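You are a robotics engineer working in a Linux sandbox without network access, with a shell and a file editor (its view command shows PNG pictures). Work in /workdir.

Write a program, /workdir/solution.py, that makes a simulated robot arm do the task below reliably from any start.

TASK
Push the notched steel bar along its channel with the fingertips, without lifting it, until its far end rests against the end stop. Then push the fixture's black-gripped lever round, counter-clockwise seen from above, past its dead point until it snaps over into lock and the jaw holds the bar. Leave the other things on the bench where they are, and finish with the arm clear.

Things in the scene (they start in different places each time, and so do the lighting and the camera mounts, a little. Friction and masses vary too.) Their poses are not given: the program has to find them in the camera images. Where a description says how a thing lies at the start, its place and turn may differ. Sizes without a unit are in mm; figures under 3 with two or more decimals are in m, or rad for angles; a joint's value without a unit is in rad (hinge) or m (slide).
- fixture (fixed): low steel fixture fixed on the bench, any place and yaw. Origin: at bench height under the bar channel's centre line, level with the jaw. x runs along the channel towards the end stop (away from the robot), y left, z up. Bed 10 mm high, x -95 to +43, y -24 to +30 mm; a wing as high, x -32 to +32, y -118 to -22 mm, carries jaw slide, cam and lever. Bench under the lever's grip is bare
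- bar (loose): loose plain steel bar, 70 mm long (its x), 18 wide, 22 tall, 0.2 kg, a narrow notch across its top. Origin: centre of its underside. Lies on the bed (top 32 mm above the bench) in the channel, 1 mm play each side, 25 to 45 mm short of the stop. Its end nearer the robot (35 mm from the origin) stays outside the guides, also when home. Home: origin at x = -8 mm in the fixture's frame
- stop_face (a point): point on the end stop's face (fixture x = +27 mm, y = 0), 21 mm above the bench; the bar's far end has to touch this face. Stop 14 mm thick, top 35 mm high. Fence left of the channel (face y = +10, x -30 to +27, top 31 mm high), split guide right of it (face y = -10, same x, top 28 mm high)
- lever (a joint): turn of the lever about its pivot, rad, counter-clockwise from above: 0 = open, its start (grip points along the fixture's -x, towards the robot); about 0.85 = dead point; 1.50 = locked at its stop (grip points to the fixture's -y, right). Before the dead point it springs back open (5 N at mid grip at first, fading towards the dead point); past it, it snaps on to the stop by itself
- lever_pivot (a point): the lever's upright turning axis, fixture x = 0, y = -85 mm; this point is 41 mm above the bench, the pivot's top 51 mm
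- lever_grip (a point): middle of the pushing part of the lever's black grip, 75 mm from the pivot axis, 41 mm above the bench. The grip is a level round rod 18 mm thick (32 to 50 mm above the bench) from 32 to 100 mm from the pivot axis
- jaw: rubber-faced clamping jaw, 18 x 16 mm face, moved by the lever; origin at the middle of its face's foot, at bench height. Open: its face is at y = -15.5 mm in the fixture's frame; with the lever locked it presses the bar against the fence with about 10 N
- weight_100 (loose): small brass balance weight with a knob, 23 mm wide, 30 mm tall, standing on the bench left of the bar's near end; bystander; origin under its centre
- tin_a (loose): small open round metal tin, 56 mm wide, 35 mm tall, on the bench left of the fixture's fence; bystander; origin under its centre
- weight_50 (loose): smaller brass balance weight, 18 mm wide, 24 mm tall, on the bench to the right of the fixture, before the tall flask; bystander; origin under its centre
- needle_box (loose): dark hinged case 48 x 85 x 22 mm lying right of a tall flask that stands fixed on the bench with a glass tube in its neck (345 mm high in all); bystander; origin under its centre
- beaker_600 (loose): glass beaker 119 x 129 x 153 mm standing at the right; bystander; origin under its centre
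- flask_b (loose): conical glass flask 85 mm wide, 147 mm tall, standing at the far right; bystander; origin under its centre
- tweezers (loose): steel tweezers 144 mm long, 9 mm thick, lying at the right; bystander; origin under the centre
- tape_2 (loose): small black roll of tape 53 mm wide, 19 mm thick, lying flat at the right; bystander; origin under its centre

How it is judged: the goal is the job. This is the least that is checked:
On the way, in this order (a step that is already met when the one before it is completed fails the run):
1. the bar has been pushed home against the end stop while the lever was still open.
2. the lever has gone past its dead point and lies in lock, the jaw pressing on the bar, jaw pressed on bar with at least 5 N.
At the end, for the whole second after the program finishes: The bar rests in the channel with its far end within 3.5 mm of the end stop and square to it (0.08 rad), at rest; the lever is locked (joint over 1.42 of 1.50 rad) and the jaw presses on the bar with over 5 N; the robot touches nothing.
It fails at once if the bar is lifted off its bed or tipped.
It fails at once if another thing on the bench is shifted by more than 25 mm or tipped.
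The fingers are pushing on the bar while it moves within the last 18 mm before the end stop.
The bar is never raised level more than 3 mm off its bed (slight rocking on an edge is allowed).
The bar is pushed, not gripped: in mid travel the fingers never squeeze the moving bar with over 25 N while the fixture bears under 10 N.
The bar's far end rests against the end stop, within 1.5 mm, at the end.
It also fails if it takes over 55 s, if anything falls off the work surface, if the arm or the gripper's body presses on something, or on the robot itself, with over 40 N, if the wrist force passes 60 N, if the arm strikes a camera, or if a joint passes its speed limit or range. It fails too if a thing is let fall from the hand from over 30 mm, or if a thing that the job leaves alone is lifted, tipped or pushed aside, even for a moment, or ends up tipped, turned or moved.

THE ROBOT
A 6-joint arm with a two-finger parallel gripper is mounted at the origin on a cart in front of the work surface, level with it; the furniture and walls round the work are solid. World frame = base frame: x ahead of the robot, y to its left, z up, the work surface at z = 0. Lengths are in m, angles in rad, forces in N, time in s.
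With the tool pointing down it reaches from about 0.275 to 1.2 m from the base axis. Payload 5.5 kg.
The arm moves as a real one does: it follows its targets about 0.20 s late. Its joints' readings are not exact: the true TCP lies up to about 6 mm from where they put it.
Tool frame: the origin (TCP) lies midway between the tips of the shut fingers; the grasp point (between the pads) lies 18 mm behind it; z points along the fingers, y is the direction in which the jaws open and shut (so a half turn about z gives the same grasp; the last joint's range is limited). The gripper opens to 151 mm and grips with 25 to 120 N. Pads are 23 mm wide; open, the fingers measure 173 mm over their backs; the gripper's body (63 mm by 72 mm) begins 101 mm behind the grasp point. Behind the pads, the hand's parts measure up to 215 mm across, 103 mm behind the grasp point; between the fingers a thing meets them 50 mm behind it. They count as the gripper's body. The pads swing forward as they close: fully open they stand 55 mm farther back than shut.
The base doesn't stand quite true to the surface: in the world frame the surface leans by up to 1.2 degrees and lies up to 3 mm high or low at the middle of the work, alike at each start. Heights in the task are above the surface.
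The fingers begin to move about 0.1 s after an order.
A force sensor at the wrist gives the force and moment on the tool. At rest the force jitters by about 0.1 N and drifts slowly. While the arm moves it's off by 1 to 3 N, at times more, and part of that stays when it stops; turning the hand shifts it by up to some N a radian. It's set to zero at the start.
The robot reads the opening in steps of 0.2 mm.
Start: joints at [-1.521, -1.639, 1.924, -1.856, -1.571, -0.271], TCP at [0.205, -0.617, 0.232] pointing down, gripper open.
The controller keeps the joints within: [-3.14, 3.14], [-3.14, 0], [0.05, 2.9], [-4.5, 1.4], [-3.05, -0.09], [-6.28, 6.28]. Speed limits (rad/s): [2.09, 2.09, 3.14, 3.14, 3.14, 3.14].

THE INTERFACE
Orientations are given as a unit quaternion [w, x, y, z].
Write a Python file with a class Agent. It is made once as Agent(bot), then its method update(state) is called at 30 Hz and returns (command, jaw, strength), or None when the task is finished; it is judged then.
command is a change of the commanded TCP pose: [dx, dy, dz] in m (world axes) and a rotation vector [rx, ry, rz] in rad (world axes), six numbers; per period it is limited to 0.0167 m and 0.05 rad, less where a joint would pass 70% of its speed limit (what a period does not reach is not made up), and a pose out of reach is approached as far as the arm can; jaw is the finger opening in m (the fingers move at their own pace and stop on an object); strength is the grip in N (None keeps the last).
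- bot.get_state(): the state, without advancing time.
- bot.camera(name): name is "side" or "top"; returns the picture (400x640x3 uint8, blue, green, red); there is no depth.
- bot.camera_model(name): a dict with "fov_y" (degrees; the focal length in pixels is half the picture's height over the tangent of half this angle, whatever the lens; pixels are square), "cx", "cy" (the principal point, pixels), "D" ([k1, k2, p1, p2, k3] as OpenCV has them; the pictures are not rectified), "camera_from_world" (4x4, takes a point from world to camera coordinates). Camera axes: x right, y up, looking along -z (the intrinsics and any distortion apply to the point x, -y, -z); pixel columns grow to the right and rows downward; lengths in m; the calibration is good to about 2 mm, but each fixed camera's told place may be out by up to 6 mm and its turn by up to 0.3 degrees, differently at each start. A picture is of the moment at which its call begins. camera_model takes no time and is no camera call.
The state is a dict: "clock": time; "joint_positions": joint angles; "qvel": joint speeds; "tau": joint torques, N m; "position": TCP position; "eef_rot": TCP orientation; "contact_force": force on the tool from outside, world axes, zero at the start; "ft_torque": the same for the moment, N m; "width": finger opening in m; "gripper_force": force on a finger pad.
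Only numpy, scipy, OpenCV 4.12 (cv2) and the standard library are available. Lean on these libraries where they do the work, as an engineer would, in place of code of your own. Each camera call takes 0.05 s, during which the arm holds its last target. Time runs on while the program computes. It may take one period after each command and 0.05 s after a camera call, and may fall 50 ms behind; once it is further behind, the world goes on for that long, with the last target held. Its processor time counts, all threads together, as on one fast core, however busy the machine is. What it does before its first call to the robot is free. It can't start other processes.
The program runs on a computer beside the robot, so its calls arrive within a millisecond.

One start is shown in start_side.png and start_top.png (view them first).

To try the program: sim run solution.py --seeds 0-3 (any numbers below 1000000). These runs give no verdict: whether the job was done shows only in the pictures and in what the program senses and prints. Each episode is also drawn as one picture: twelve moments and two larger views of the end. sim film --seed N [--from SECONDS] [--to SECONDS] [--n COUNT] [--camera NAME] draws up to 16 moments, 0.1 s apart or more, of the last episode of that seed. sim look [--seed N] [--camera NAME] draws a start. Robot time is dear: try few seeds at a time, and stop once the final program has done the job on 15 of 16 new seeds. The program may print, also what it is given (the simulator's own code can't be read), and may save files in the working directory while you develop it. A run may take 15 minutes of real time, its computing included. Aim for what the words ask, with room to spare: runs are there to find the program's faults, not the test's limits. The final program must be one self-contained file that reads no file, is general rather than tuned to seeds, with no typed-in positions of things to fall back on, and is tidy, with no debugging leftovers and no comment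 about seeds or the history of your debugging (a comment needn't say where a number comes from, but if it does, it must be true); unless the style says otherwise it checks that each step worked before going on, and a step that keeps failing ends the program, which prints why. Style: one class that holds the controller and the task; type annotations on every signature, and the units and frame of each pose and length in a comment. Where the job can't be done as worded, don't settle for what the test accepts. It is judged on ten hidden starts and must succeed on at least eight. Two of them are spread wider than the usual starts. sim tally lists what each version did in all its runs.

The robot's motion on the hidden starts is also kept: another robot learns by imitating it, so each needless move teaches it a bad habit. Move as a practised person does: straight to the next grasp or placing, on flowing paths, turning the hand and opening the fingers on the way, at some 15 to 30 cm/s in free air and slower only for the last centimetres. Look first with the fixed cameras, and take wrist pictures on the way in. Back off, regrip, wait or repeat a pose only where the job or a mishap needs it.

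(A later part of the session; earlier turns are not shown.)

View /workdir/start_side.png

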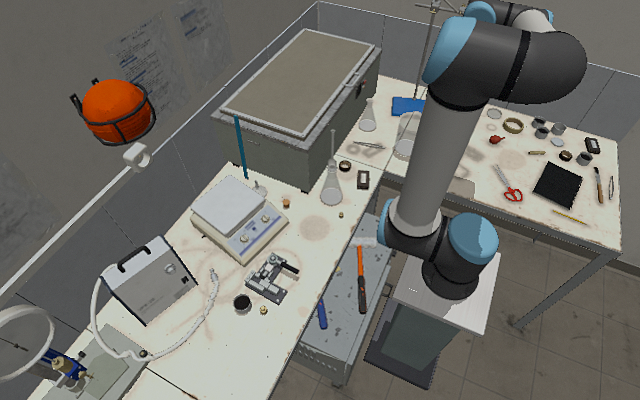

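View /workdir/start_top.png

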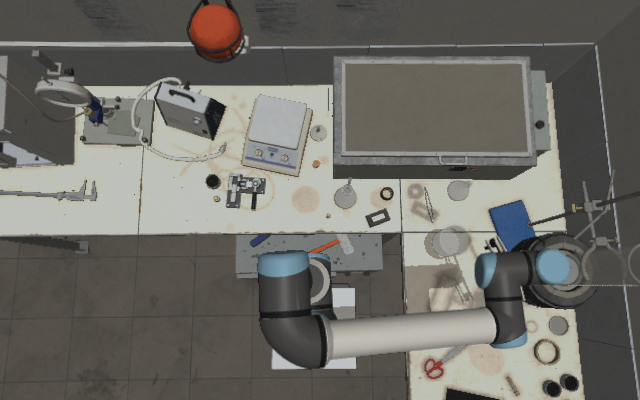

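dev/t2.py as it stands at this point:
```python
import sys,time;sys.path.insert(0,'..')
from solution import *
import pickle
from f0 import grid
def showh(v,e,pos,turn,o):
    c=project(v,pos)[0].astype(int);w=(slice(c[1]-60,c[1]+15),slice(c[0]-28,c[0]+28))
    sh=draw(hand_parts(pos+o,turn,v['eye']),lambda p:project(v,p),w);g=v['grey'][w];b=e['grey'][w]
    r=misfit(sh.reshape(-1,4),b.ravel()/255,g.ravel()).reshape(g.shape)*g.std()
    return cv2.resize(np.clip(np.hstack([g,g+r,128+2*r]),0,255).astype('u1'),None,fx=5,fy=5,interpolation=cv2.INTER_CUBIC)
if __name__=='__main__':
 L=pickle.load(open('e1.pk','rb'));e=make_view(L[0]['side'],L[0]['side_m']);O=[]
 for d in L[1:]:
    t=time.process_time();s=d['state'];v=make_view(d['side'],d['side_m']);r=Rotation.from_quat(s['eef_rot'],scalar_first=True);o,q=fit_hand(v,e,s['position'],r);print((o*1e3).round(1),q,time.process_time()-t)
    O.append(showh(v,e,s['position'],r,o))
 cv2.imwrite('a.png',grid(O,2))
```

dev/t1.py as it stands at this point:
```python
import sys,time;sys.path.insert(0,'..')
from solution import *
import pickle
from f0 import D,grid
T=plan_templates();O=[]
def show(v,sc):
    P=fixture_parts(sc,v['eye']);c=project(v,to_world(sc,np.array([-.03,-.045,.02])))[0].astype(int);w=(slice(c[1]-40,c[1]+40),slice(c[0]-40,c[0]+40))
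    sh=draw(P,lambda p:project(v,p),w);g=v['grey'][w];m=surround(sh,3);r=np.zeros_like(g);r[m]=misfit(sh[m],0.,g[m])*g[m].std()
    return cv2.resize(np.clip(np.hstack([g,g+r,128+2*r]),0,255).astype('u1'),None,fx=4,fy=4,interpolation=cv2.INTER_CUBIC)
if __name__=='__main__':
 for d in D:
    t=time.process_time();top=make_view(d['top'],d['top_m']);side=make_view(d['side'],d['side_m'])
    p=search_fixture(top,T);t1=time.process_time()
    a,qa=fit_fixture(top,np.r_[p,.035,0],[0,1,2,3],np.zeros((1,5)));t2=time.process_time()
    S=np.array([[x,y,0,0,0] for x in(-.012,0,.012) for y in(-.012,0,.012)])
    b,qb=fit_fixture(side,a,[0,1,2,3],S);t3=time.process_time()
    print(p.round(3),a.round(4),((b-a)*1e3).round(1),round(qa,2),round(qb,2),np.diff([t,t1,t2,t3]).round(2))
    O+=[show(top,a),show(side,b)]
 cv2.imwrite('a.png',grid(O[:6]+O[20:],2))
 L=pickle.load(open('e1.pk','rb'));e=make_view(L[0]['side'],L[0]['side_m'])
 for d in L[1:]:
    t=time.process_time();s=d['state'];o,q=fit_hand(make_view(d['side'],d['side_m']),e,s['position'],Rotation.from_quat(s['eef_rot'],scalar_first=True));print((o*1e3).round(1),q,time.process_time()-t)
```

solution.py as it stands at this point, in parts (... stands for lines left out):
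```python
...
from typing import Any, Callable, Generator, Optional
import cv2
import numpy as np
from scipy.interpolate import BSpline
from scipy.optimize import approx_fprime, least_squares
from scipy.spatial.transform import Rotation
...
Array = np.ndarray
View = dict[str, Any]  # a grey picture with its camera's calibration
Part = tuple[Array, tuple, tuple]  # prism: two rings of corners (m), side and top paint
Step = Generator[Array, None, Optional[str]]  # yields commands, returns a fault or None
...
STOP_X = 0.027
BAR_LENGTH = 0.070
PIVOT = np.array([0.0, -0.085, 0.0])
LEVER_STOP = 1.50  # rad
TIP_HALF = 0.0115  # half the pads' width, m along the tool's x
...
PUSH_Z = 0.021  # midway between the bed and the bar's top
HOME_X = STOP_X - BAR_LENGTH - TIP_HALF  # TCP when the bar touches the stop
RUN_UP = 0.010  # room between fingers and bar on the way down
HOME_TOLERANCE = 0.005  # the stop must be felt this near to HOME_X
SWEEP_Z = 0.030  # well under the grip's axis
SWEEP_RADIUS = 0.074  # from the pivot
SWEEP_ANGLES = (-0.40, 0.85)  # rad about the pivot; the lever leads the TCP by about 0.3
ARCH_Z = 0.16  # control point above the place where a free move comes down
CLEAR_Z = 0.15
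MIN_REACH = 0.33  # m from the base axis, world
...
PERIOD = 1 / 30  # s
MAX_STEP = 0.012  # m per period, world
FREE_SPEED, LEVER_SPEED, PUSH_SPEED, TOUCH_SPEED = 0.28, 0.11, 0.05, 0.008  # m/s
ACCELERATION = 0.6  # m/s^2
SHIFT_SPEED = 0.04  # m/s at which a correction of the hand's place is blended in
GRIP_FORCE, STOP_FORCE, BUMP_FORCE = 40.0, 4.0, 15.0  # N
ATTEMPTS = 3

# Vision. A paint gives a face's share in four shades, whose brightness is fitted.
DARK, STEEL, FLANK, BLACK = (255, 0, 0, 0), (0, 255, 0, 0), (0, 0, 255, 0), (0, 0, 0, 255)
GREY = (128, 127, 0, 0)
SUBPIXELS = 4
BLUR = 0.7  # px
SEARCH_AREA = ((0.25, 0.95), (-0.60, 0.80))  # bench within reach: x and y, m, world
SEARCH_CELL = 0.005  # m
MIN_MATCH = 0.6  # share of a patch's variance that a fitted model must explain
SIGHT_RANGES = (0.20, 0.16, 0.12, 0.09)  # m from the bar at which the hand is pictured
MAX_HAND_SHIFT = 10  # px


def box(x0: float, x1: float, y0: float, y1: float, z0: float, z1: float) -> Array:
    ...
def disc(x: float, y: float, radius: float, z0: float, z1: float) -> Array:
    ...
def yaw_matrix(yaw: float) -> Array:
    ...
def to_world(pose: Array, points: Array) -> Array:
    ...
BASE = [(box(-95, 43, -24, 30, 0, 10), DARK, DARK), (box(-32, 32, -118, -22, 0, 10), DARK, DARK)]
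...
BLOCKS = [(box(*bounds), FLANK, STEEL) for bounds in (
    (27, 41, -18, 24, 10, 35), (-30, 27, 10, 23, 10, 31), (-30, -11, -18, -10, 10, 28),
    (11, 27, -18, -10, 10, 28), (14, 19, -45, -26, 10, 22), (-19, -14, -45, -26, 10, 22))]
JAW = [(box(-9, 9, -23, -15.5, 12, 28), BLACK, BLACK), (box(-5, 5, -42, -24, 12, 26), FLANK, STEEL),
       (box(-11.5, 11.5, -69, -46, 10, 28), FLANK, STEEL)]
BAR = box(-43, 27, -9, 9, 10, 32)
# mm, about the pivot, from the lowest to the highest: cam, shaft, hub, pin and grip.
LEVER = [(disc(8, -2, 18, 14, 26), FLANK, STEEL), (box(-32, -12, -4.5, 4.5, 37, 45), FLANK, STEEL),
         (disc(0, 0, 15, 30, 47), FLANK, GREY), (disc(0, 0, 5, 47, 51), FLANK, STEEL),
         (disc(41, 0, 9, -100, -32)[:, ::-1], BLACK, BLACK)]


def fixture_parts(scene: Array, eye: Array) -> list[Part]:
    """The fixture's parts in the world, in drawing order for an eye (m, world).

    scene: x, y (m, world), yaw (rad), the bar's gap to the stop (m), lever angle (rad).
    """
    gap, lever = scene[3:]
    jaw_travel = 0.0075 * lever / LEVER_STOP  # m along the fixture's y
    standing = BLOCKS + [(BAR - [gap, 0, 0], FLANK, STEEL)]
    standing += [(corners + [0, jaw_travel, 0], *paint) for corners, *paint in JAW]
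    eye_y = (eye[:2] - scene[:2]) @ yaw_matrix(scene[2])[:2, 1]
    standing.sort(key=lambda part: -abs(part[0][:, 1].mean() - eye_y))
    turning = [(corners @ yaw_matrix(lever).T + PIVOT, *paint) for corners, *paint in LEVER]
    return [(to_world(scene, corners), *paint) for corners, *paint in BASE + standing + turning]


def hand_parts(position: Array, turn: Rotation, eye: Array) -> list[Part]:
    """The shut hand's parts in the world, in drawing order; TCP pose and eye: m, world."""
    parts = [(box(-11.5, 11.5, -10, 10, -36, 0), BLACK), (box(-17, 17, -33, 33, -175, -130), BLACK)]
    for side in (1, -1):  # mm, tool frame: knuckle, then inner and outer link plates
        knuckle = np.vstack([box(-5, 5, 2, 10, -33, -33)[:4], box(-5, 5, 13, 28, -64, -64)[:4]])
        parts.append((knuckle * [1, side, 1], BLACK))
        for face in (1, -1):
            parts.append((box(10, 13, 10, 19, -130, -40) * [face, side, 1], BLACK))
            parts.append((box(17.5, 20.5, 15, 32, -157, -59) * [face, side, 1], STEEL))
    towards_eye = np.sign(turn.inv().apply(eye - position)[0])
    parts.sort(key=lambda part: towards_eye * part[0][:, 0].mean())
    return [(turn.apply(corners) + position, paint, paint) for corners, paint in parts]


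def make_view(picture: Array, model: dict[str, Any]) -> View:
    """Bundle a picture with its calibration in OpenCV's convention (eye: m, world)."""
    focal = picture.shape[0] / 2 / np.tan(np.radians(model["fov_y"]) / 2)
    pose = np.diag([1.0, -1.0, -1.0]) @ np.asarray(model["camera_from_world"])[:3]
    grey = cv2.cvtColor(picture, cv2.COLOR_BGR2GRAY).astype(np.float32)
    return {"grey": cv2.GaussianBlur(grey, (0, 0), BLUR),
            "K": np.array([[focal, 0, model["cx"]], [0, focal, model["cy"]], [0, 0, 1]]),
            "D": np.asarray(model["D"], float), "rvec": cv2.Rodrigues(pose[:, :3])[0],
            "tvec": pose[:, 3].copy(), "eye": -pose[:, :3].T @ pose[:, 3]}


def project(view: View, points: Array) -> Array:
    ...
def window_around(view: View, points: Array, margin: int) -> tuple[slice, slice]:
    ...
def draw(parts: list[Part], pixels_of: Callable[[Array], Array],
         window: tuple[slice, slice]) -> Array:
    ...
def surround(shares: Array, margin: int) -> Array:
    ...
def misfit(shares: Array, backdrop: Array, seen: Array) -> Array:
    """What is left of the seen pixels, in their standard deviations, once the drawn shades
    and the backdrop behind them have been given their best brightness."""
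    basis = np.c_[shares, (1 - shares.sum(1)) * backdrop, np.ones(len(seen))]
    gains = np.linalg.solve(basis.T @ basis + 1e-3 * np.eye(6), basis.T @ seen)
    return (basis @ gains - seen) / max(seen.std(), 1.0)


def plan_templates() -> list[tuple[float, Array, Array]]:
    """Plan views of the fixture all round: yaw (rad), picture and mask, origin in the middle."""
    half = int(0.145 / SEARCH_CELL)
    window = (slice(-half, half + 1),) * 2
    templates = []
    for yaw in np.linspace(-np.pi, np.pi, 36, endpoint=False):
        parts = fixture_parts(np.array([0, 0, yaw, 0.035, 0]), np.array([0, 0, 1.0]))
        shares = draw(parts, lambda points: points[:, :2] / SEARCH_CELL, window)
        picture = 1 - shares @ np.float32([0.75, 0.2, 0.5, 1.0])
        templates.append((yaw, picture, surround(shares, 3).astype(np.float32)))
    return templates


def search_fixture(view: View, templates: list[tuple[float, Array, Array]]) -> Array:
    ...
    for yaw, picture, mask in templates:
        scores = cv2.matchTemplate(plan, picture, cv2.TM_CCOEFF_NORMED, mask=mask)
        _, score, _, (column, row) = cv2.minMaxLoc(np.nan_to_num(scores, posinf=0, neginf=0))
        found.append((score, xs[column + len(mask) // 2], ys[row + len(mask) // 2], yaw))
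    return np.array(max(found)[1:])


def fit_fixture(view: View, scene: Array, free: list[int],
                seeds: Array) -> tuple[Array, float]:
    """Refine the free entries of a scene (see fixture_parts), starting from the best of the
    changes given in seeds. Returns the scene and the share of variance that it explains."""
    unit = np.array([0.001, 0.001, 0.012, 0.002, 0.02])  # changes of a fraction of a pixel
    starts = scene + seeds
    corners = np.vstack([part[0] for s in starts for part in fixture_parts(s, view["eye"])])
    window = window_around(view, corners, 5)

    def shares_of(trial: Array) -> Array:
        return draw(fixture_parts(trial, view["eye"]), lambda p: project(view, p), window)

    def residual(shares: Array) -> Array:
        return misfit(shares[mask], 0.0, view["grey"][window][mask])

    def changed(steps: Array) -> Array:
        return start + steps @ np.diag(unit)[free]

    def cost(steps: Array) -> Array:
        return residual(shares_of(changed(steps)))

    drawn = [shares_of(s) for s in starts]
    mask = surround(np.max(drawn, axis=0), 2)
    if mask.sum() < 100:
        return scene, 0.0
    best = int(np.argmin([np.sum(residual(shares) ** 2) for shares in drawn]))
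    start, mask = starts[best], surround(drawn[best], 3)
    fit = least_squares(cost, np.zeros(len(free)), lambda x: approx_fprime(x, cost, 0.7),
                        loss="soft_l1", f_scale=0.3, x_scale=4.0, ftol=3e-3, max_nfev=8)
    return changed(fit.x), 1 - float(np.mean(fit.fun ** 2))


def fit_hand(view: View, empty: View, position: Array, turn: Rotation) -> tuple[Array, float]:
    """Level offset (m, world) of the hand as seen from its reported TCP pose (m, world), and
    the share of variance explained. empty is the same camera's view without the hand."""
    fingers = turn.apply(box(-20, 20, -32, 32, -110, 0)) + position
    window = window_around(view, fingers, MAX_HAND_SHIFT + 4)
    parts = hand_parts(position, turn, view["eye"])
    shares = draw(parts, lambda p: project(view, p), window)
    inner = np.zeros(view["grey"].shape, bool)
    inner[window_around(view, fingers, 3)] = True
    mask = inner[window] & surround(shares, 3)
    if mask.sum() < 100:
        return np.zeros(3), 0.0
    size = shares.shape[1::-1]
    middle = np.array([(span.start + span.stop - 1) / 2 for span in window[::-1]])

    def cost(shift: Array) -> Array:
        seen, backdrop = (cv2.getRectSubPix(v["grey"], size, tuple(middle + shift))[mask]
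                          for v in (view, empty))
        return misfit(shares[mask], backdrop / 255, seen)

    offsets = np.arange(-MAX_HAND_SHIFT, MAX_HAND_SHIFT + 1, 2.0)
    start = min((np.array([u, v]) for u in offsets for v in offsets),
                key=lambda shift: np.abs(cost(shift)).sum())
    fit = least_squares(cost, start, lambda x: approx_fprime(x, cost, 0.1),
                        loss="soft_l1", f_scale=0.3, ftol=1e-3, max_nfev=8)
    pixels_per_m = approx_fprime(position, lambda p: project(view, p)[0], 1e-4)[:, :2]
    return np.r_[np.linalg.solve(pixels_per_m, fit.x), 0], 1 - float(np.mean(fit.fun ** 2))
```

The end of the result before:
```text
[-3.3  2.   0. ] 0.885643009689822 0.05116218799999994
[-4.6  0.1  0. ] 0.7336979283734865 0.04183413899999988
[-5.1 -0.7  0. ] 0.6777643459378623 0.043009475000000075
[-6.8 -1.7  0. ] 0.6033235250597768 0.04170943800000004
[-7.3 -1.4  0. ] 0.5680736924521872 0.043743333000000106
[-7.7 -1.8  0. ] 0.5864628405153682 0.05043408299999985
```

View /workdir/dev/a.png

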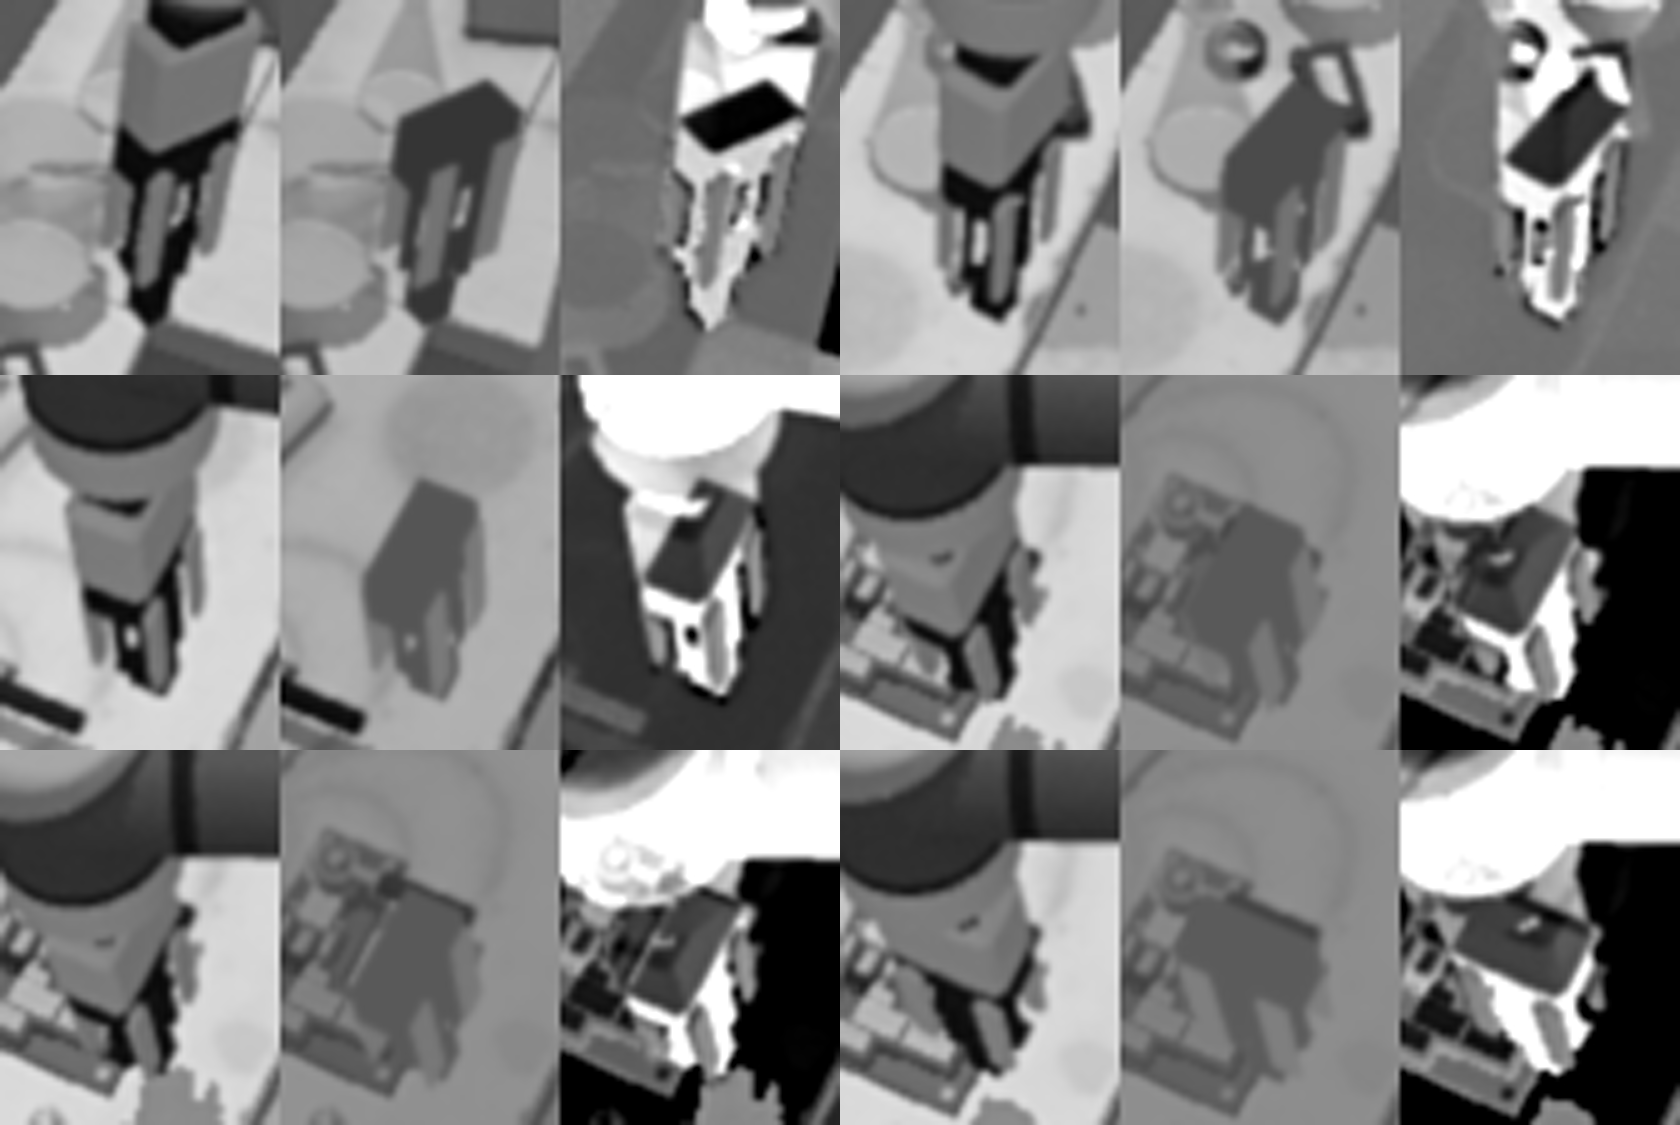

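```bash
cd /workdir; python3 - <<'E'
s=open('solution.py').read()
a=s.index("def hand_parts");b=s.index("def make_view")
s=s[:a]+'''def hand_parts(position: Array, turn: Rotation, eye: Array) -> list[Part]:
    """The shut hand's parts in the world, in drawing order; TCP pose and eye: m, world."""
    near = np.copysign(1, turn.inv().apply(eye - position)[0])
    return [(turn.apply(corners * [near, side, 1]) + position, paint, paint)
            for corners, paint in HAND for side in (1, -1)]


'''+s[b:]
s=s.replace('''

def fixture_parts(''','''# One side of the shut hand, mm, tool frame, in drawing order for an eye above it towards +x:
# far link plates, fingertip, knuckle, inner link, housing, outer link and body.
HAND = [(box(-20.5, -17.5, 15, 32, -157, -59), STEEL), (box(-13, -10, 10, 19, -130, -40), BLACK),
        (box(-11.5, 11.5, 0, 10, -36, 0), BLACK),
        (np.vstack([box(-5, 5, 2, 10, -33, -33), box(-5, 5, 13, 28, -64, -64)]), BLACK),
        (box(10, 13, 10, 19, -130, -40), BLACK), (box(-17, 17, 0, 33, -175, -130), BLACK),
        (box(17.5, 20.5, 15, 32, -157, -59), STEEL), (box(-19, 19, 0, 35, -240, -175), FLANK)]


def fixture_parts(''',1)
a=s.index("def plan_templates");b=s.index("def fit_fixture")
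s=s[:a]+'''def plan_templates() -> list[tuple[float, Array]]:
    """The fixture's darkness in plan, origin in the middle, for yaws (rad) all round."""
    half = int(0.145 / SEARCH_CELL)
    window = (slice(-half, half + 1),) * 2
    templates = []
    for yaw in np.linspace(-np.pi, np.pi, 40, endpoint=False):
        parts = fixture_parts(np.array([0, 0, yaw, 0.035, 0]), np.array([0, 0, 1.0]))
        shares = draw(parts, lambda points: points[:, :2] / SEARCH_CELL, window)
        templates.append((yaw, shares @ np.float32([0.75, 0.2, 0.5, 1.0])))
    return templates


def search_fixture(view: View, templates: list[tuple[float, Array]]) -> Array:
    """Rough fixture pose in the world: x, y (m) and yaw (rad)."""
    xs, ys = (np.arange(*bounds, SEARCH_CELL) for bounds in SEARCH_AREA)
    grid = np.stack(np.broadcast_arrays(xs, ys[:, None], PUSH_Z), axis=-1)
    pixels = project(view, grid).reshape(len(ys), len(xs), 2).astype(np.float32)
    plan = cv2.remap(view["grey"], pixels, None, cv2.INTER_LINEAR)
    # Keeps dark things up to the fixture's size and drops wide ones, such as the floor.
    darkness = cv2.morphologyEx(plan, cv2.MORPH_BLACKHAT, np.ones((int(0.1 / SEARCH_CELL),) * 2))
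    found = []
    for yaw, template in templates:
        scores = cv2.matchTemplate(darkness, template, cv2.TM_CCOEFF_NORMED)
        _, score, _, (column, row) = cv2.minMaxLoc(scores)
        found.append((score, xs[column + len(template) // 2], ys[row + len(template) // 2], yaw))
    return np.array(max(found)[1:])


'''+s[b:]
s=s.replace("SEARCH_CELL = 0.005","SEARCH_CELL = 0.006").replace("((0.25, 0.95), (-0.60, 0.80))","((0.20, 1.00), (-0.50, 0.85))")
s=s.replace('''    inner = np.zeros(view["grey"].shape, bool)
    inner[window_around(view, fingers, 3)] = True
    mask = inner[window] & surround(shares, 3)
''','''    body = draw([(turn.apply(WRIST) + position, DARK, DARK)], lambda p: project(view, p), window)
    mask = surround(shares, 3) & ~surround(body, 0)
''').replace("fingers = turn.apply(box(-20, 20, -32, 32, -110, 0)) + position","fingers = turn.apply(box(-20, 20, -35, 35, -190, 0)) + position").replace("MAX_HAND_SHIFT + 4","4")
s=s.replace('''

def fixture_parts(''','''WRIST = box(-30, 30, -45, 45, -400, -225)  # mm, tool frame: covers what is not modelled


def fixture_parts(''',1)
s+='''

def curve(controls: list[Array]) -> Array:
    """Points (m) along a smooth path from the first control point to the last."""
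    degree = min(3, len(controls) - 1)
    knots = np.r_[[0] * degree, np.linspace(0, 1, len(controls) - degree + 1), [1] * degree]
    return BSpline(knots, np.array(controls), degree)(np.linspace(0, 1, 300))


def schedule(path: Array, limits: Array, first_speed: float) -> Array:
    """Times (s) at which to pass the points of a path (m), under speed limits (m/s)."""
    lengths = np.maximum(np.linalg.norm(np.diff(path, axis=0), axis=1), 1e-9)
    directions = np.diff(path, axis=0) / lengths[:, None]
    bends = np.linalg.norm(np.diff(directions, axis=0), axis=1) / lengths[1:]
    squared = np.broadcast_to(limits, len(path)) ** 2
    squared = np.minimum(squared, np.r_[first_speed ** 2, ACCELERATION / (bends + 1e-6), 1.0])
    gain = 2 * ACCELERATION * np.r_[0, np.cumsum(lengths)]
    squared = np.minimum.accumulate(squared - gain) + gain
    squared = np.minimum.accumulate((squared + gain)[::-1])[::-1] - gain
    speeds = np.sqrt(np.maximum(squared, 1e-6))
    return np.r_[0, np.cumsum(2 * lengths / (speeds[:-1] + speeds[1:]))]


class Agent:
    """The controller and the task. Each step is a generator of commands."""

    def __init__(self, bot: Any) -> None:
        self.templates = plan_templates()
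        self.bot = bot
        self.state = bot.get_state()
        self.target = np.array(self.state["position"], float)  # commanded TCP, m, world
        self.turn = Rotation.from_quat(self.state["eef_rot"], scalar_first=True)  # commanded
        self.scene = np.zeros(5)  # as the side camera sees it; see fixture_parts
        self.empty: View = {}  # side view from before the hand came in
        self.sightings: list[Array] = []  # seen minus reported place of the hand, m, world
        self.shift = np.zeros(3)  # the part of that offset allowed for so far, m, world
        self.task = self.run()

    def update(self, state: dict[str, Any]) -> Optional[tuple[Array, float, float]]:
        """One period: the change of TCP pose (m, rad, world), finger opening (m), grip (N)."""
        self.state = state
        try:
            return next(self.task), 0.0, GRIP_FORCE
        except StopIteration as end:
            print(f"Gave up: {end.value}." if end.value else "The bar is home and clamped.")
            return None

    # The task

    def run(self) -> Step:
        """Find the fixture, push the bar home, lock the lever and check the result."""
        fault = yield from self.attempt(self.locate, self.pause)
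        fault = fault or (yield from self.attempt(self.push_bar, self.withdraw))
        fault = fault or (yield from self.attempt(self.lock_lever, self.pause))
        return fault

    def attempt(self, step: Callable[[], Step], recover: Callable[[], Step]) -> Step:
        """Do a step until it works, or return its fault once it has kept failing."""
        for _ in range(ATTEMPTS):
            fault = yield from step()
            if fault is None:
                break
            print(f"{step.__name__}: {fault}")
            yield from recover()
        return fault

    def locate(self) -> Step:
        """Find the fixture and the bar in both fixed cameras."""
        top, self.empty = self.look("top"), self.look("side")
        rough = np.r_[search_fixture(top, self.templates), 0.035, 0.0]
        above, top_match = fit_fixture(top, rough, [0, 1, 2, 3], np.zeros((1, 5)))
        steps = (-0.012, 0.0, 0.012)  # m, world: spans the two cameras' disagreement
        seeds = np.array([[x, y, 0, 0, 0] for x in steps for y in steps])
        self.scene, side_match = fit_fixture(self.empty, above, [0, 1, 2, 3], seeds)
        self.scene[2:4] = (self.scene[2:4] + above[2:4]) / 2
        yield np.zeros(6)
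        if min(top_match, side_match) < MIN_MATCH:
            return f"the fixture is not recognised (match {top_match:.2f}, {side_match:.2f})"
        return None

    def push_bar(self) -> Step:
        """Come down behind the bar and push it until the stop is felt."""
        start = self.in_fixture(self.target)
        touch = np.array([HOME_X - self.scene[3], 0, PUSH_Z])
        behind = touch - [RUN_UP, 0, 0]
        nearly_home = np.array([HOME_X - HOME_TOLERANCE, 0, PUSH_Z])
        hover = behind + [0, 0, 0.025]
        way_in = curve([start, np.r_[(start[:2] + behind[:2]) / 2, start[2]],
                        np.r_[behind[:2], min(ARCH_Z, start[2])], hover])
        path = np.vstack([way_in, curve([hover, behind, behind, touch])[1:],
                          curve([touch, nearly_home])[1:]])
        limits = np.interp(path[:, 2], [hover[2], ARCH_Z], [PUSH_SPEED, FREE_SPEED])
        limits = np.minimum(limits, np.interp(nearly_home[0] - path[:, 0], [0, 0.012], [TOUCH_SPEED, PUSH_SPEED]) + (path[:, 2] > PUSH_Z + 1e-6))
        sights = list(SIGHT_RANGES)

        def watch() -> bool:
            if sights and np.linalg.norm(self.in_fixture(self.state["position"]) - behind) < sights[0]:
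                sights.pop(0)
                self.sight_hand()
            return self.bumped()

        if (yield from self.follow(path, limits, watch, self.hand_turn())):
            return "the fingers met something before the bar was home"
        resting = self.force()[0]
        beyond = np.array([HOME_X + HOME_TOLERANCE + 0.002, 0, PUSH_Z])
        if not (yield from self.follow(curve([nearly_home, beyond]), TOUCH_SPEED,
                                       lambda: resting - self.force()[0] > STOP_FORCE,
                                       first_speed=TOUCH_SPEED)):
            return "the end stop was not felt"
        yield from self.let_go()
        return None

    def lock_lever(self) -> Step:
        """Sweep the lever past its dead point, leave upwards and look at the result."""
        start = self.in_fixture(self.target)
        angles = np.linspace(*SWEEP_ANGLES, 7)
        arc = list(PIVOT + np.c_[-SWEEP_RADIUS * np.cos(angles), -SWEEP_RADIUS * np.sin(angles),
                                 np.full(len(angles), SWEEP_Z)])
        if start[2] > 2 * SWEEP_Z:
            way_in = [np.r_[arc[0][:2], CLEAR_Z], arc[0] + [0, 0, 0.03], arc[0]]
        else:
            way_in = [start - [0.012, 0, 0]]
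        path = curve([start, *way_in, *arc, arc[-1] + [0, 0, 0.04], self.clear_place(arc[-1])])
        limits = np.interp(path[:, 2], [0.05, 0.09], [LEVER_SPEED, FREE_SPEED])
        limits[-1] = 0
        if (yield from self.follow(path, limits, self.bumped)):
            yield from self.withdraw()
            return "the fingers met too much resistance"
        yield from self.pause()
        return self.inspect()

    def inspect(self) -> Optional[str]:
        """Check in the side picture that the lever is locked and the bar still home."""
        home = np.r_[self.scene[:3], 0.0, 0.0]
        seeds = np.outer(np.linspace(0, LEVER_STOP, 7), [0, 0, 0, 0, 1])
        (*_, gap, lever), match = fit_fixture(self.look("side"), home, [3, 4], seeds)
        print('inspect', gap, lever, match)
        if lever < LEVER_STOP - 0.1:
            return f"the lever is seen at {lever:.2f} rad, not locked"
        return None

    def withdraw(self) -> Step:
        """Leave upwards and go clear of the fixture."""
        yield from self.let_go()
        start = self.in_fixture(self.target)
        path = curve([start, np.r_[start[:2], CLEAR_Z], self.clear_place(start)])
        yield from self.follow(path, np.r_[np.full(len(path) - 1, FREE_SPEED), 0], lambda: False)
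        return (yield from self.pause())

    def clear_place(self, point: Array) -> Array:
        """A place above a point and a little towards the robot (both m, fixture frame)."""
        place = to_world(self.scene, point)
        reach = np.linalg.norm(place[:2])
        place = np.r_[place[:2] * max(reach - 0.06, MIN_REACH) / reach, CLEAR_Z]
        return self.in_fixture(place - self.shift)

    # Sensing

    def look(self, camera: str) -> View:
        """Take a picture."""
        return make_view(self.bot.camera(camera), self.bot.camera_model(camera))

    def sight_hand(self) -> None:
        """Note where the side camera sees the hand, against where the arm reports it."""
        state = self.bot.get_state()
        turn = Rotation.from_quat(state["eef_rot"], scalar_first=True)
        offset, match = fit_hand(self.look("side"), self.empty, state["position"], turn)
        print('hand', (offset*1e3).round(1), round(match,2), state['clock'], state['position'].round(3))
        if match >= MIN_MATCH:
            self.sightings.append(offset)

    def in_fixture(self, position: Array) -> Array:
        """A TCP position as the arm reports it (m, world) in the fixture's frame (m)."""
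        return (position + self.shift - [*self.scene[:2], 0]) @ yaw_matrix(self.scene[2])

    def force(self) -> Array:
        """Force on the tool, N, fixture axes."""
        return self.state["contact_force"] @ yaw_matrix(self.scene[2])

    def bumped(self) -> bool:
        """Whether the tool bears more than the job calls for."""
        return bool(np.linalg.norm(self.force()) > BUMP_FORCE)

    # Motion

    def hand_turn(self) -> Rotation:
        """Tool orientation (world): pointing down, with the fingers side by side across the channel."""
        yaw = (self.scene[2] + np.pi / 2) % np.pi - np.pi / 2
        return Rotation.from_euler("xz", [np.pi, yaw])

    def follow(self, path: Array, limits: Array | float, halt: Callable[[], bool],
               turn: Optional[Rotation] = None,
               first_speed: float = 0.0) -> Generator[Array, None, bool]:
        """Follow a path (m, fixture frame) under speed limits (m/s), turning the tool to an
        orientation (world) early on the way. Returns whether halt ended the move."""
        times = schedule(path, limits, first_speed)
        first_turn = self.turn
        swing = np.zeros(3) if turn is None else (turn * first_turn.inv()).as_rotvec()
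        elapsed, clock = 0.0, self.state["clock"] - PERIOD
        while elapsed < times[-1]:
            if halt():
                return True
            elapsed += PERIOD
            if self.sightings:
                change = np.median(self.sightings, axis=0) - self.shift
                self.shift += change / max(1, np.linalg.norm(change) / (SHIFT_SPEED * PERIOD))
            point = np.array([np.interp(elapsed, times, axis) for axis in path.T])
            share = (1 - np.cos(np.pi * min(elapsed / (0.5 * times[-1]), 1))) / 2
            yield self.command(to_world(self.scene, point) - self.shift,
                               Rotation.from_rotvec(share * swing) * first_turn)
        return False

    def command(self, target: Array, turn: Rotation) -> Array:
        """The command that takes the target to a new TCP pose (m, world)."""
        change = np.r_[target - self.target, (turn * self.turn.inv()).as_rotvec()]
        self.target, self.turn = target, turn
        return change

    def let_go(self) -> Step:
        """Take back the lead that the target has over the arm, so that it stops pressing."""
        position = np.array(self.state["position"], float)
        while (distance := np.linalg.norm(position - self.target)) > 1e-6:
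            step = (position - self.target) * min(1, MAX_STEP / distance)
            yield self.command(self.target + step, self.turn)
        return None

    def pause(self) -> Step:
        """Hold still until the arm has caught up with its target."""
        for _ in range(6):
            yield np.zeros(6)
        return None
'''
open('solution.py','w').write(s)
E
cd dev; python3 t2.py;  OMP_NUM_THREADS=1 OPENBLAS_NUM_THREADS=1 python3 t1.py | head -12
cat > mk.sh <<'E'
#!/bin/bash
# builds a logging copy of the solution
cat /workdir/solution.py /workdir/dev/${1:-log_tail.py} > /workdir/dev/run.py
E
chmod +x mk.sh; mkdir -p logs; cat > log_tail.py <<'E'

import pickle
Base=Agent
class Bot:
    def __init__(s,b): s.b=b;s.pics=[]
    def get_state(s): return s.b.get_state()
    def camera_model(s,n): return s.b.camera_model(n)
    def camera(s,n):
        st=s.b.get_state();p=s.b.camera(n);s.pics.append((n,p,s.b.camera_model(n),st));return p
class Agent(Base):
    def __init__(self,bot):
        Base.__init__(self,Bot(bot));self.rows=[];self.extra={}
    def let_go(self):
        print('let_go at',((self.in_fixture(self.state['position'])-[HOME_X,0,0])*1e3).round(1),self.force().round(1),round(self.state['clock'],2))
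        return (yield from Base.let_go(self))
    def update(self,s):
        r=Base.update(self,s)
        self.rows.append(np.r_[s['clock'],self.in_fixture(s['position']),self.in_fixture(self.target),self.force(),s['position'],s['ft_torque']])
        if r is None:
            k='%d_%d'%(self.scene[0]*1e3,self.scene[1]*1e3);print('scene',self.scene.round(4),'shift',(self.shift*1e3).round(1),k)
            pickle.dump(dict(rows=np.array(self.rows),pics=self.bot.pics,scene=self.scene,shift=self.shift,extra=self.extra),open('/workdir/dev/logs/%s.pk'%k,'wb'))
        return r
E
./mk.sh
```

```text
[-3.1  0.7  0. ] 0.943335714204717 0.05487612200000003
[-3.8 -1.1  0. ] 0.918339196637906 0.06391544799999993
[-3.6 -2.8  0. ] 0.9376292752264627 0.05938494900000002
[-4.  -2.8  0. ] 0.9518392753882875 0.056010294000000016
[-4.1 -2.9  0. ] 0.9106017075337309 0.056206513000000013
[-4.2 -3.2  0. ] 0.937607008395404 0.057795366999999986
[ 0.53   0.202 -0.628] [ 0.528   0.2072 -0.541   0.0288  0.    ] [-8.2  6.7 -4.6  0.9  0. ] 0.88 0.92 [0.14 0.05 0.07]
[0.542 0.376 0.   ] [0.5405 0.3775 0.0113 0.0391 0.    ] [  3.7 -11.9   6.3   0.5   0. ] 0.94 0.86 [0.06 0.07 0.06]
[ 0.536  0.358 -0.471] [ 0.536   0.3529 -0.5021  0.0348  0.    ] [ 0.3  4.4 19.9 -1.6  0. ] 0.88 0.84 [0.04 0.06 0.08]
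[ 0.524  0.154 -0.157] [ 0.5274  0.1515 -0.2005  0.044   0.    ] [  3.6   3.6 -12.3   0.8   0. ] 0.93 0.88 [0.03 0.06 0.07]
[ 0.566  0.376 -0.471] [ 0.5663  0.3714 -0.4926  0.0325  0.    ] [  4.6  -0.4 -10.8   0.7   0. ] 0.92 0.92 [0.04 0.05 0.08]
[ 0.56   0.28  -0.471] [ 0.5593  0.2844 -0.3852  0.0449  0.    ] [ 1.1  2.3 10.7 -0.6  0. ] 0.96 0.88 [0.04 0.07 0.08]
[ 0.488  0.328 -0.314] [ 0.4865  0.327  -0.3173  0.0237  0.    ] [  3.8   5.2 -12.9   1.7   0. ] 0.91 0.88 [0.03 0.05 0.09]
[ 0.476  0.442 -0.471] [ 0.4709  0.4438 -0.4078  0.0375  0.    ] [-2.5  0.7 -8.7  1.7  0. ] 0.8 0.87 [0.04 0.06 0.09]
[ 0.506  0.304 -0.157] [ 0.5015  0.3085 -0.074   0.0284  0.    ] [  0.4  -8.1 -12.   -0.6   0. ] 0.93 0.92 [0.04 0.05 0.06]
[ 0.506  0.304 -0.157] [ 0.5013  0.3077 -0.0851  0.0305  0.    ] [-10.3   7.5  -1.8  -0.2   0. ] 0.93 0.87 [0.04 0.05 0.09]
[ 0.536  0.274 -0.471] [ 0.5341  0.2753 -0.4586  0.0347  0.    ] [-1.   3.8  0.8  1.2  0. ] 0.94 0.87 [0.03 0.05 0.07]
[ 0.512  0.34  -0.471] [ 0.5148  0.3364 -0.5306  0.0424  0.    ] [18.4  1.6  7.5 -0.9  0. ] 0.83 0.79 [0.04 0.07 0.08]
```

```bash
cd /workdir; sim run dev/run.py --seeds 1-2; cat > dev/pl.py <<'E'
import pickle,sys,numpy as np
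d=pickle.load(open(sys.argv[1],'rb'));r=d['rows'];np.set_printoptions(suppress=True,linewidth=200)
v=np.r_[0,np.linalg.norm(np.diff(r[:,10:13],axis=0),axis=1)/np.diff(r[:,0])]
for a,s in list(zip(r,v))[::int(sys.argv[2])]: print('%.2f'%a[0],(a[1:4]*1e3).round(1),(a[4:7]*1e3).round(1),a[7:10].round(1),int(s*1e3))
E
python3 dev/pl.py dev/logs/544*.pk 3
```

```text
seed 1: ran (13.43 s, 0.12 s of it while the program computed)
  peaks (forces smoothed over 0.04 s; joint_speed as a share of its limit): {'wrist_N': 16.75, 'joint_speed': 0.41}
  printed:
    hand [-3.8 -2.9  0. ] 0.94 3.7833 [0.407 0.218 0.145]
    hand [-3.8 -2.9  0. ] 0.94 4.0 [0.417 0.26  0.131]
    hand [-3.8 -2.8  0. ] 0.94 4.25 [0.428 0.298 0.116]
    hand [-3.8 -2.9  0. ] 0.95 4.5 [0.435 0.328 0.099]
    let_go at [-0.6  0.  21. ] [-5.7  0.6  6.3] 7.45
    let_go at [-0.5  0.  20.9] [-12.6  -0.4  14. ] 7.52
    lock_lever: the fingers met too much resistance
    inspect -9.897600583474279e-05 1.502040686778679 0.8378854536674399
    The bar is home and clamped.
    scene [0.5445 0.366  0.0154 0.0393 0.    ] shift [-3.8 -2.9  0. ] 544_365
seed 2: ran (11.22 s, 0.07 s of it while the program computed)
  peaks (forces smoothed over 0.04 s; joint_speed as a share of its limit): {'wrist_N': 11.42, 'joint_speed': 0.41}
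  printed:
    hand [2.7 7.4 0. ] 0.9 3.8667 [0.415 0.254 0.144]
    hand [2.6 7.3 0. ] 0.9 4.05 [0.423 0.289 0.133]
    hand [2.2 7.2 0. ] 0.89 4.3667 [0.431 0.33  0.114]
    hand [2.2 7.3 0. ] 0.92 4.5833 [0.437 0.356 0.099]
    let_go at [-2.5 -0.  20.9] [-5.7 -0.4  3.8] 7.23
    inspect -0.002466603971532391 1.4689170893083054 0.8882259774414757
    The bar is home and clamped.
    scene [ 0.536   0.3571 -0.4935  0.0339  0.    ] shift [2.4 7.3 0. ] 536_357
seed 1 drawn, picture: /workdir/pics/film_16_1.png
seed 2 drawn, picture: /workdir/pics/film_16_2.png
2 run
0.00 [-354.6 -977.5  232. ] [-354.6 -977.5  232. ] [0. 0. 0.] 0
0.32 [-354.6 -977.5  232. ] [-353.7 -973.6  232. ] [-0.  -0.2  0.1] 0
0.42 [-354.4 -976.5  232. ] [-351.6 -965.5  232. ] [-0.  -0.   0.1] 16
0.52 [-353.6 -973.2  232. ] [-347.8 -951.   231.9] [-0.8 -0.3  0.5] 46
0.62 [-351.6 -965.4  232. ] [-342.6 -930.6  231.8] [-0.9 -0.4 -0.4] 98
0.72 [-348.1 -952.2  232. ] [-336.  -904.7  231.5] [ 0.3 -1.2 -1.5] 154
0.82 [-343.2 -933.3  232. ] [-329.  -877.6  231. ] [-0.5 -0.4 -0.9] 214
0.92 [-337.  -909.8  231.8] [-322.1 -850.5  230.4] [-1.  -0.2 -0.9] 253
1.02 [-330.3 -884.   231.5] [-315.1 -823.4  229.6] [ 0.1 -1.   0.7] 270
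1.12 [-323.4 -857.4  231.1] [-308.1 -796.3  228.7] [-1.1 -0.6 -0.6] 276
1.22 [-316.4 -830.5  230.4] [-301.2 -769.2  227.7] [-0.   0.3 -0.4] 278
1.32 [-309.4 -803.4  229.5] [-294.2 -742.1  226.5] [ 0.2 -0.1  1.6] 279
1.42 [-302.4 -776.3  228.4] [-287.3 -715.   225.1] [ 1.3  0.  -0.1] 279
1.52 [-295.4 -749.2  227.3] [-280.3 -687.9  223.6] [ 0.4 -0.7  0.6] 279
1.62 [-288.4 -722.1  225.9] [-273.4 -660.8  221.9] [-1.1  2.4 -1.6] 279
1.72 [-281.4 -695.   224.4] [-266.4 -633.8  220.1] [-0.7 -0.2 -0.5] 279
1.82 [-274.3 -668.   222.7] [-259.5 -606.7  218.1] [0.8 1.8 1.1] 279
1.92 [-267.3 -640.9  220.9] [-252.6 -579.7  215.9] [0.6 0.6 1.3] 279
2.02 [-260.3 -613.9  218.9] [-245.6 -552.6  213.5] [-0.1  0.4 -0.6] 279
2.12 [-253.3 -586.9  216.8] [-238.7 -525.6  211. ] [-0.3  1.4 -0.5] 277
2.22 [-246.3 -559.9  214.3] [-231.8 -498.6  208.3] [ 1.8  0.9 -1.4] 279
2.32 [-239.3 -532.9  211.8] [-224.9 -471.7  205.3] [2.  1.1 0.9] 279
2.42 [-232.3 -505.9  209. ] [-217.9 -444.7  202.2] [ 0.5 -0.7  1.1] 279
2.52 [-225.4 -479.   206.1] [-211.  -417.8  198.8] [0.1 1.3 2.1] 278
2.62 [-218.5 -452.2  202.9] [-204.1 -390.9  195.2] [1.4 1.3 2.3] 278
2.72 [-211.5 -425.3  199.6] [-197.2 -364.   191.3] [ 0.8 -0.7  1. ] 278
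2.82 [-204.7 -398.5  196.1] [-190.4 -337.2  187.1] [-0.5  0.3  1.8] 278
2.92 [-197.8 -371.8  192.3] [-183.5 -310.5  182.6] [-0.6  0.2 -0.1] 278
3.02 [-190.9 -345.1  188.2] [-176.6 -283.7  177.8] [ 0.4  0.6 -0.7] 278
3.12 [-184.1 -318.4  183.9] [-169.8 -257.1  172.6] [1.3 0.2 0.5] 278
3.22 [-177.2 -291.8  179.2] [-163.  -230.5  167. ] [ 1.3  1.3 -1. ] 278
3.32 [-170.4 -265.1  174.1] [-156.2 -204.   160.9] [-0.   1.  -0.8] 278
3.42 [-163.6 -238.6  168.7] [-149.5 -178.2  154.4] [1.9 1.2 1.3] 278
3.52 [-156.8 -212.2  162.8] [-143.3 -153.7  147.5] [-2.3  0.8  0.4] 277
3.62 [-150.3 -186.4  156.4] [-137.4 -130.7  140.4] [ 0.9  0.8 -1.4] 270
3.72 [-144.  -161.7  149.7] [-131.9 -109.3  133.1] [0.8 1.4 0. ] 259
3.87 [-137.6 -129.   139.2] [-126.8  -89.5  125.4] [ 0.4  2.9 -1.6] 239
3.97 [-135.  -112.9  133.2] [-122.2  -71.4  117.5] [-0.7  1.1 -2.2] 182
4.12 [-126.6  -87.1  123.9] [-118.   -55.2  109.4] [1.3 1.5 0.4] 171
4.22 [-122.6  -73.4  118. ] [-114.3  -41.   101. ] [0.6 0.3 0.3] 156
4.37 [-117.2  -53.   107.7] [-111.2  -28.8   92.4] [1.4 1.2 1.5] 138
4.47 [-114.5  -42.4  101.5] [-108.6  -18.8   83.8] [0.5 1.3 0.2] 126
4.62 [-110.7  -27.4   90.6] [-106.7  -11.1   75.1] [ 0.9  1.6 -0. ] 111
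4.72 [-108.8  -20.    84.2] [-105.3   -5.6   66.9] [0.9 0.7 0.4] 99
4.82 [-107.   -13.3   76.9] [-104.4   -2.2   59.2] [ 0.3  1.4 -0. ] 101
4.92 [-105.7   -7.8   69.1] [-104.    -0.5   52.5] [ 0.1  1.6 -0.4] 93
5.02 [-104.7   -4.    61.5] [-103.8   -0.    46.8] [0.2 0.8 0.7] 80
5.12 [-104.2   -1.7   54.7] [-103.8    0.    41.8] [0.5 1.2 0.1] 67
5.22 [-104.    -0.6   48.7] [-103.8    0.    36.8] [ 0.5  1.8 -0.1] 58
5.32 [-103.9   -0.2   43.3] [-103.7    0.    31.8] [-0.   1.1  0.5] 52
5.42 [-103.8   -0.1   38.2] [-103.2    0.    26.8] [ 0.4  0.9 -0.5] 50
5.52 [-103.6   -0.    33.1] [-101.4    0.    22.3] [0.3 1.2 0.7] 50
5.62 [-103.    -0.    28.2] [-96.7  -0.   21. ] [-0.2  1.7 -0.1] 48
5.72 [-101.1   -0.    24.2] [-91.7  -0.   21. ] [-0.5  1.2 -1. ] 42
5.82 [-97.4  -0.   22.2] [-86.7  -0.   21. ] [-0.2  1.2 -0.6] 43
5.92 [-92.8  -0.   21.4] [-81.7   0.   21. ] [-1.3  1.3  1.1] 46
6.02 [-88.    0.   21.2] [-76.7   0.   21. ] [-0.5  1.6  0.5] 49
6.12 [-83.    0.   21.1] [-71.7  -0.   21. ] [-0.3  1.6  0.6] 49
6.22 [-78.   0.  21.] [-67.4   0.   21. ] [-0.5  1.8  1.5] 49
6.32 [-73.2   0.   21. ] [-64.4   0.   21. ] [-0.6  1.2  0.3] 47
6.42 [-68.9   0.   21. ] [-62.3   0.   21. ] [-0.1  1.5  1.1] 38
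6.52 [-65.7   0.   21. ] [-60.8   0.   21. ] [-0.2  0.8  0.7] 29
6.62 [-63.2   0.   21. ] [-59.7  -0.   21. ] [-0.3  1.3  0.5] 21
6.72 [-61.5   0.   21. ] [-59.   0.  21.] [-0.7  0.6  1. ] 15
6.82 [-60.3   0.   21. ] [-58.2   0.   21. ] [-0.2  1.3  0.3] 10
6.92 [-59.3   0.   21. ] [-57.4   0.   21. ] [-0.7  1.4  0.5] 8
7.02 [-58.4   0.   21. ] [-56.6  -0.   21. ] [-0.1  1.1  0.9] 8
7.12 [-57.6   0.   21. ] [-55.8  -0.   21. ] [-0.7  1.5  1. ] 8
7.22 [-56.8   0.   21. ] [-55.  -0.  21.] [-0.4  1.3  0.7] 8
7.32 [-56.   0.  21.] [-54.2  -0.   21. ] [-0.6  0.8  1. ] 8
7.42 [-55.2   0.   21. ] [-53.4  -0.   21. ] [-0.6  0.9  0.8] 8
7.52 [-55.    0.   20.9] [-55.    0.   20.9] [-12.6  -0.4  14. ] 1
7.62 [-55.1   0.1  21. ] [-55.   0.  24.] [-6.2  0.7  6.4] 2
7.72 [-55.3  -0.   21.4] [-55.1  -0.   33.1] [-0.6  1.2 -1.2] 9
7.82 [-55.3  -0.1  24.8] [-55.6  -0.4  48.2] [-0.5  1.4  0. ] 47
7.92 [-55.4  -0.2  32.9] [-57.1  -1.5  69.2] [-0.5  0.6 -0.5] 98
8.02 [-55.8  -0.6  46.6] [-60.9  -4.3  95.5] [-0.   2.4 -0.1] 155
8.12 [-57.2  -1.7  66. ] [-67.9  -9.3 119.7] [ 1.1  2.1 -0.8] 213
8.22 [-60.5  -4.2  89.5] [-76.9 -15.8 136.1] [ 1.3  2.6 -1.4] 244
8.32 [-66.4  -8.6 112. ] [-87.6 -23.5 145.8] [-0.1  1.3  0.9] 227
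8.42 [-74.7 -14.6 129.4] [-97.3 -30.6 149.4] [1.1 1.4 2.4] 189
8.52 [-84.5 -21.6 140.7] [-102.7  -34.4  150. ] [-0.4  1.4  1. ] 153
8.62 [-93.5 -28.  146.5] [-103.6  -35.1  150. ] [ 0.1  1.6 -0.2] 108
8.72 [-99.3 -32.1 148.8] [-103.6  -35.1  150. ] [-0.3  0.7 -0.2] 58
8.82 [-102.   -34.   149.6] [-103.6  -35.1  150. ] [0.2 0.7 0.2] 23
8.92 [-103.   -34.7  149.9] [-103.6  -35.1  150. ] [-0.1  1.3 -0.1] 8
9.02 [-103.4  -34.9  150. ] [-102.6  -35.7  150. ] [ 0.4  1.2 -0.2] 3
9.12 [-103.4  -35.1  150. ] [-98.8 -38.  149.7] [0.1 1.3 0.1] 3
9.22 [-102.2  -35.9  149.9] [-89.7 -43.4 147. ] [0.1 1.6 0.5] 22
9.32 [-98.1 -38.3 149.3] [-80.1 -49.1 139.2] [-0.3  1.8  0.1] 62
9.42 [-90.6 -42.5 146.4] [-73.1 -53.3 125.6] [-0.2  1.8  0.5] 102
9.52 [-82.3 -47.3 139.3] [-69.1 -55.6 104.7] [0.1 1.2 1.1] 128
9.62 [-75.3 -51.4 126.5] [-68.2 -56.2  80.4] [-0.1  0.8  1.9] 166
9.72 [-70.7 -54.  107.7] [-68.2 -56.2  61.6] [1.1 0.5 1.1] 207
9.82 [-68.8 -55.3  86.6] [-68.2 -56.2  48.6] [2.1 0.7 0.9] 208
9.92 [-68.3 -55.9  68.1] [-68.2 -56.2  37.7] [ 0.2  1.4 -0.9] 171
10.02 [-68.2 -56.1  53.5] [-68.2 -56.3  31.1] [ 0.6  1.8 -0.8] 134
10.12 [-68.1 -56.2  42.1] [-69.1 -59.3  30. ] [ 0.7  0.8 -0. ] 102
10.22 [-68.5 -56.9  34.9] [-71.5 -68.   30. ] [ 0.9  1.  -0.1] 58
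10.32 [-69.5 -60.3  31.8] [-73.2 -78.9  30. ] [ 1.3  1.3 -0.1] 53
10.42 [-70.8 -67.1  30.8] [-73.3 -89.9  30. ] [2.3 8.9 0.2] 73
10.52 [-71.8 -76.3  30.6] [ -71.8 -100.7   30. ] [4.2 6.4 0. ] 98
10.62 [-71.8 -86.6  30.6] [ -68.6 -111.3   30. ] [ 4.6  8.1 -0.5] 105
10.72 [-70.8 -97.3  30.4] [ -63.9 -121.2   30. ] [1.6 6.6 0.7] 107
10.82 [ -68.4 -107.9   30.2] [ -57.8 -130.3   30. ] [-0.2  6.3  0. ] 108
10.92 [ -64.3 -118.    30.1] [ -53.2 -135.9   32.5] [0.6 3.6 0.6] 108
11.02 [ -59.4 -126.8   30.4] [ -50.4 -138.9   41. ] [ 0.1  0.6 -0.3] 94
11.12 [ -55.  -133.1   33.4] [ -50.7 -140.4   51.9] [ 0.9  0.6 -0.6] 78
11.22 [ -52.3 -137.1   40.3] [ -54.7 -142.7   65.7] [ 0.9  1.5 -0.2] 89
11.32 [ -52.1 -139.7   50.3] [ -63.  -146.6   84. ] [ 0.9  3.3 -0.3] 112
11.42 [ -55.4 -142.5   63.6] [ -75.3 -152.   105.9] [ 2.   1.8 -2.1] 155
11.52 [ -62.5 -146.3   81. ] [ -86.8 -157.   124.4] [ 1.3  0.2 -1. ] 208
11.62 [ -72.5 -150.9  100.6] [ -95.5 -160.8  137.6] [-1.1  0.7 -0.1] 226
11.72 [ -82.8 -155.5  118.5] [-100.2 -162.8  144.6] [ 0.4 -0.6  1.1] 200
11.82 [ -91.4 -159.3  132.3] [-103.2 -164.1  149. ] [0.4 1.5 1.3] 146
11.92 [ -97.3 -161.7  141.1] [-103.9 -164.4  150. ] [0.2 1.4 0.9] 93
12.02 [-101.  -163.3  146.4] [-103.9 -164.4  150. ] [1.2 0.4 0.3] 52
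```

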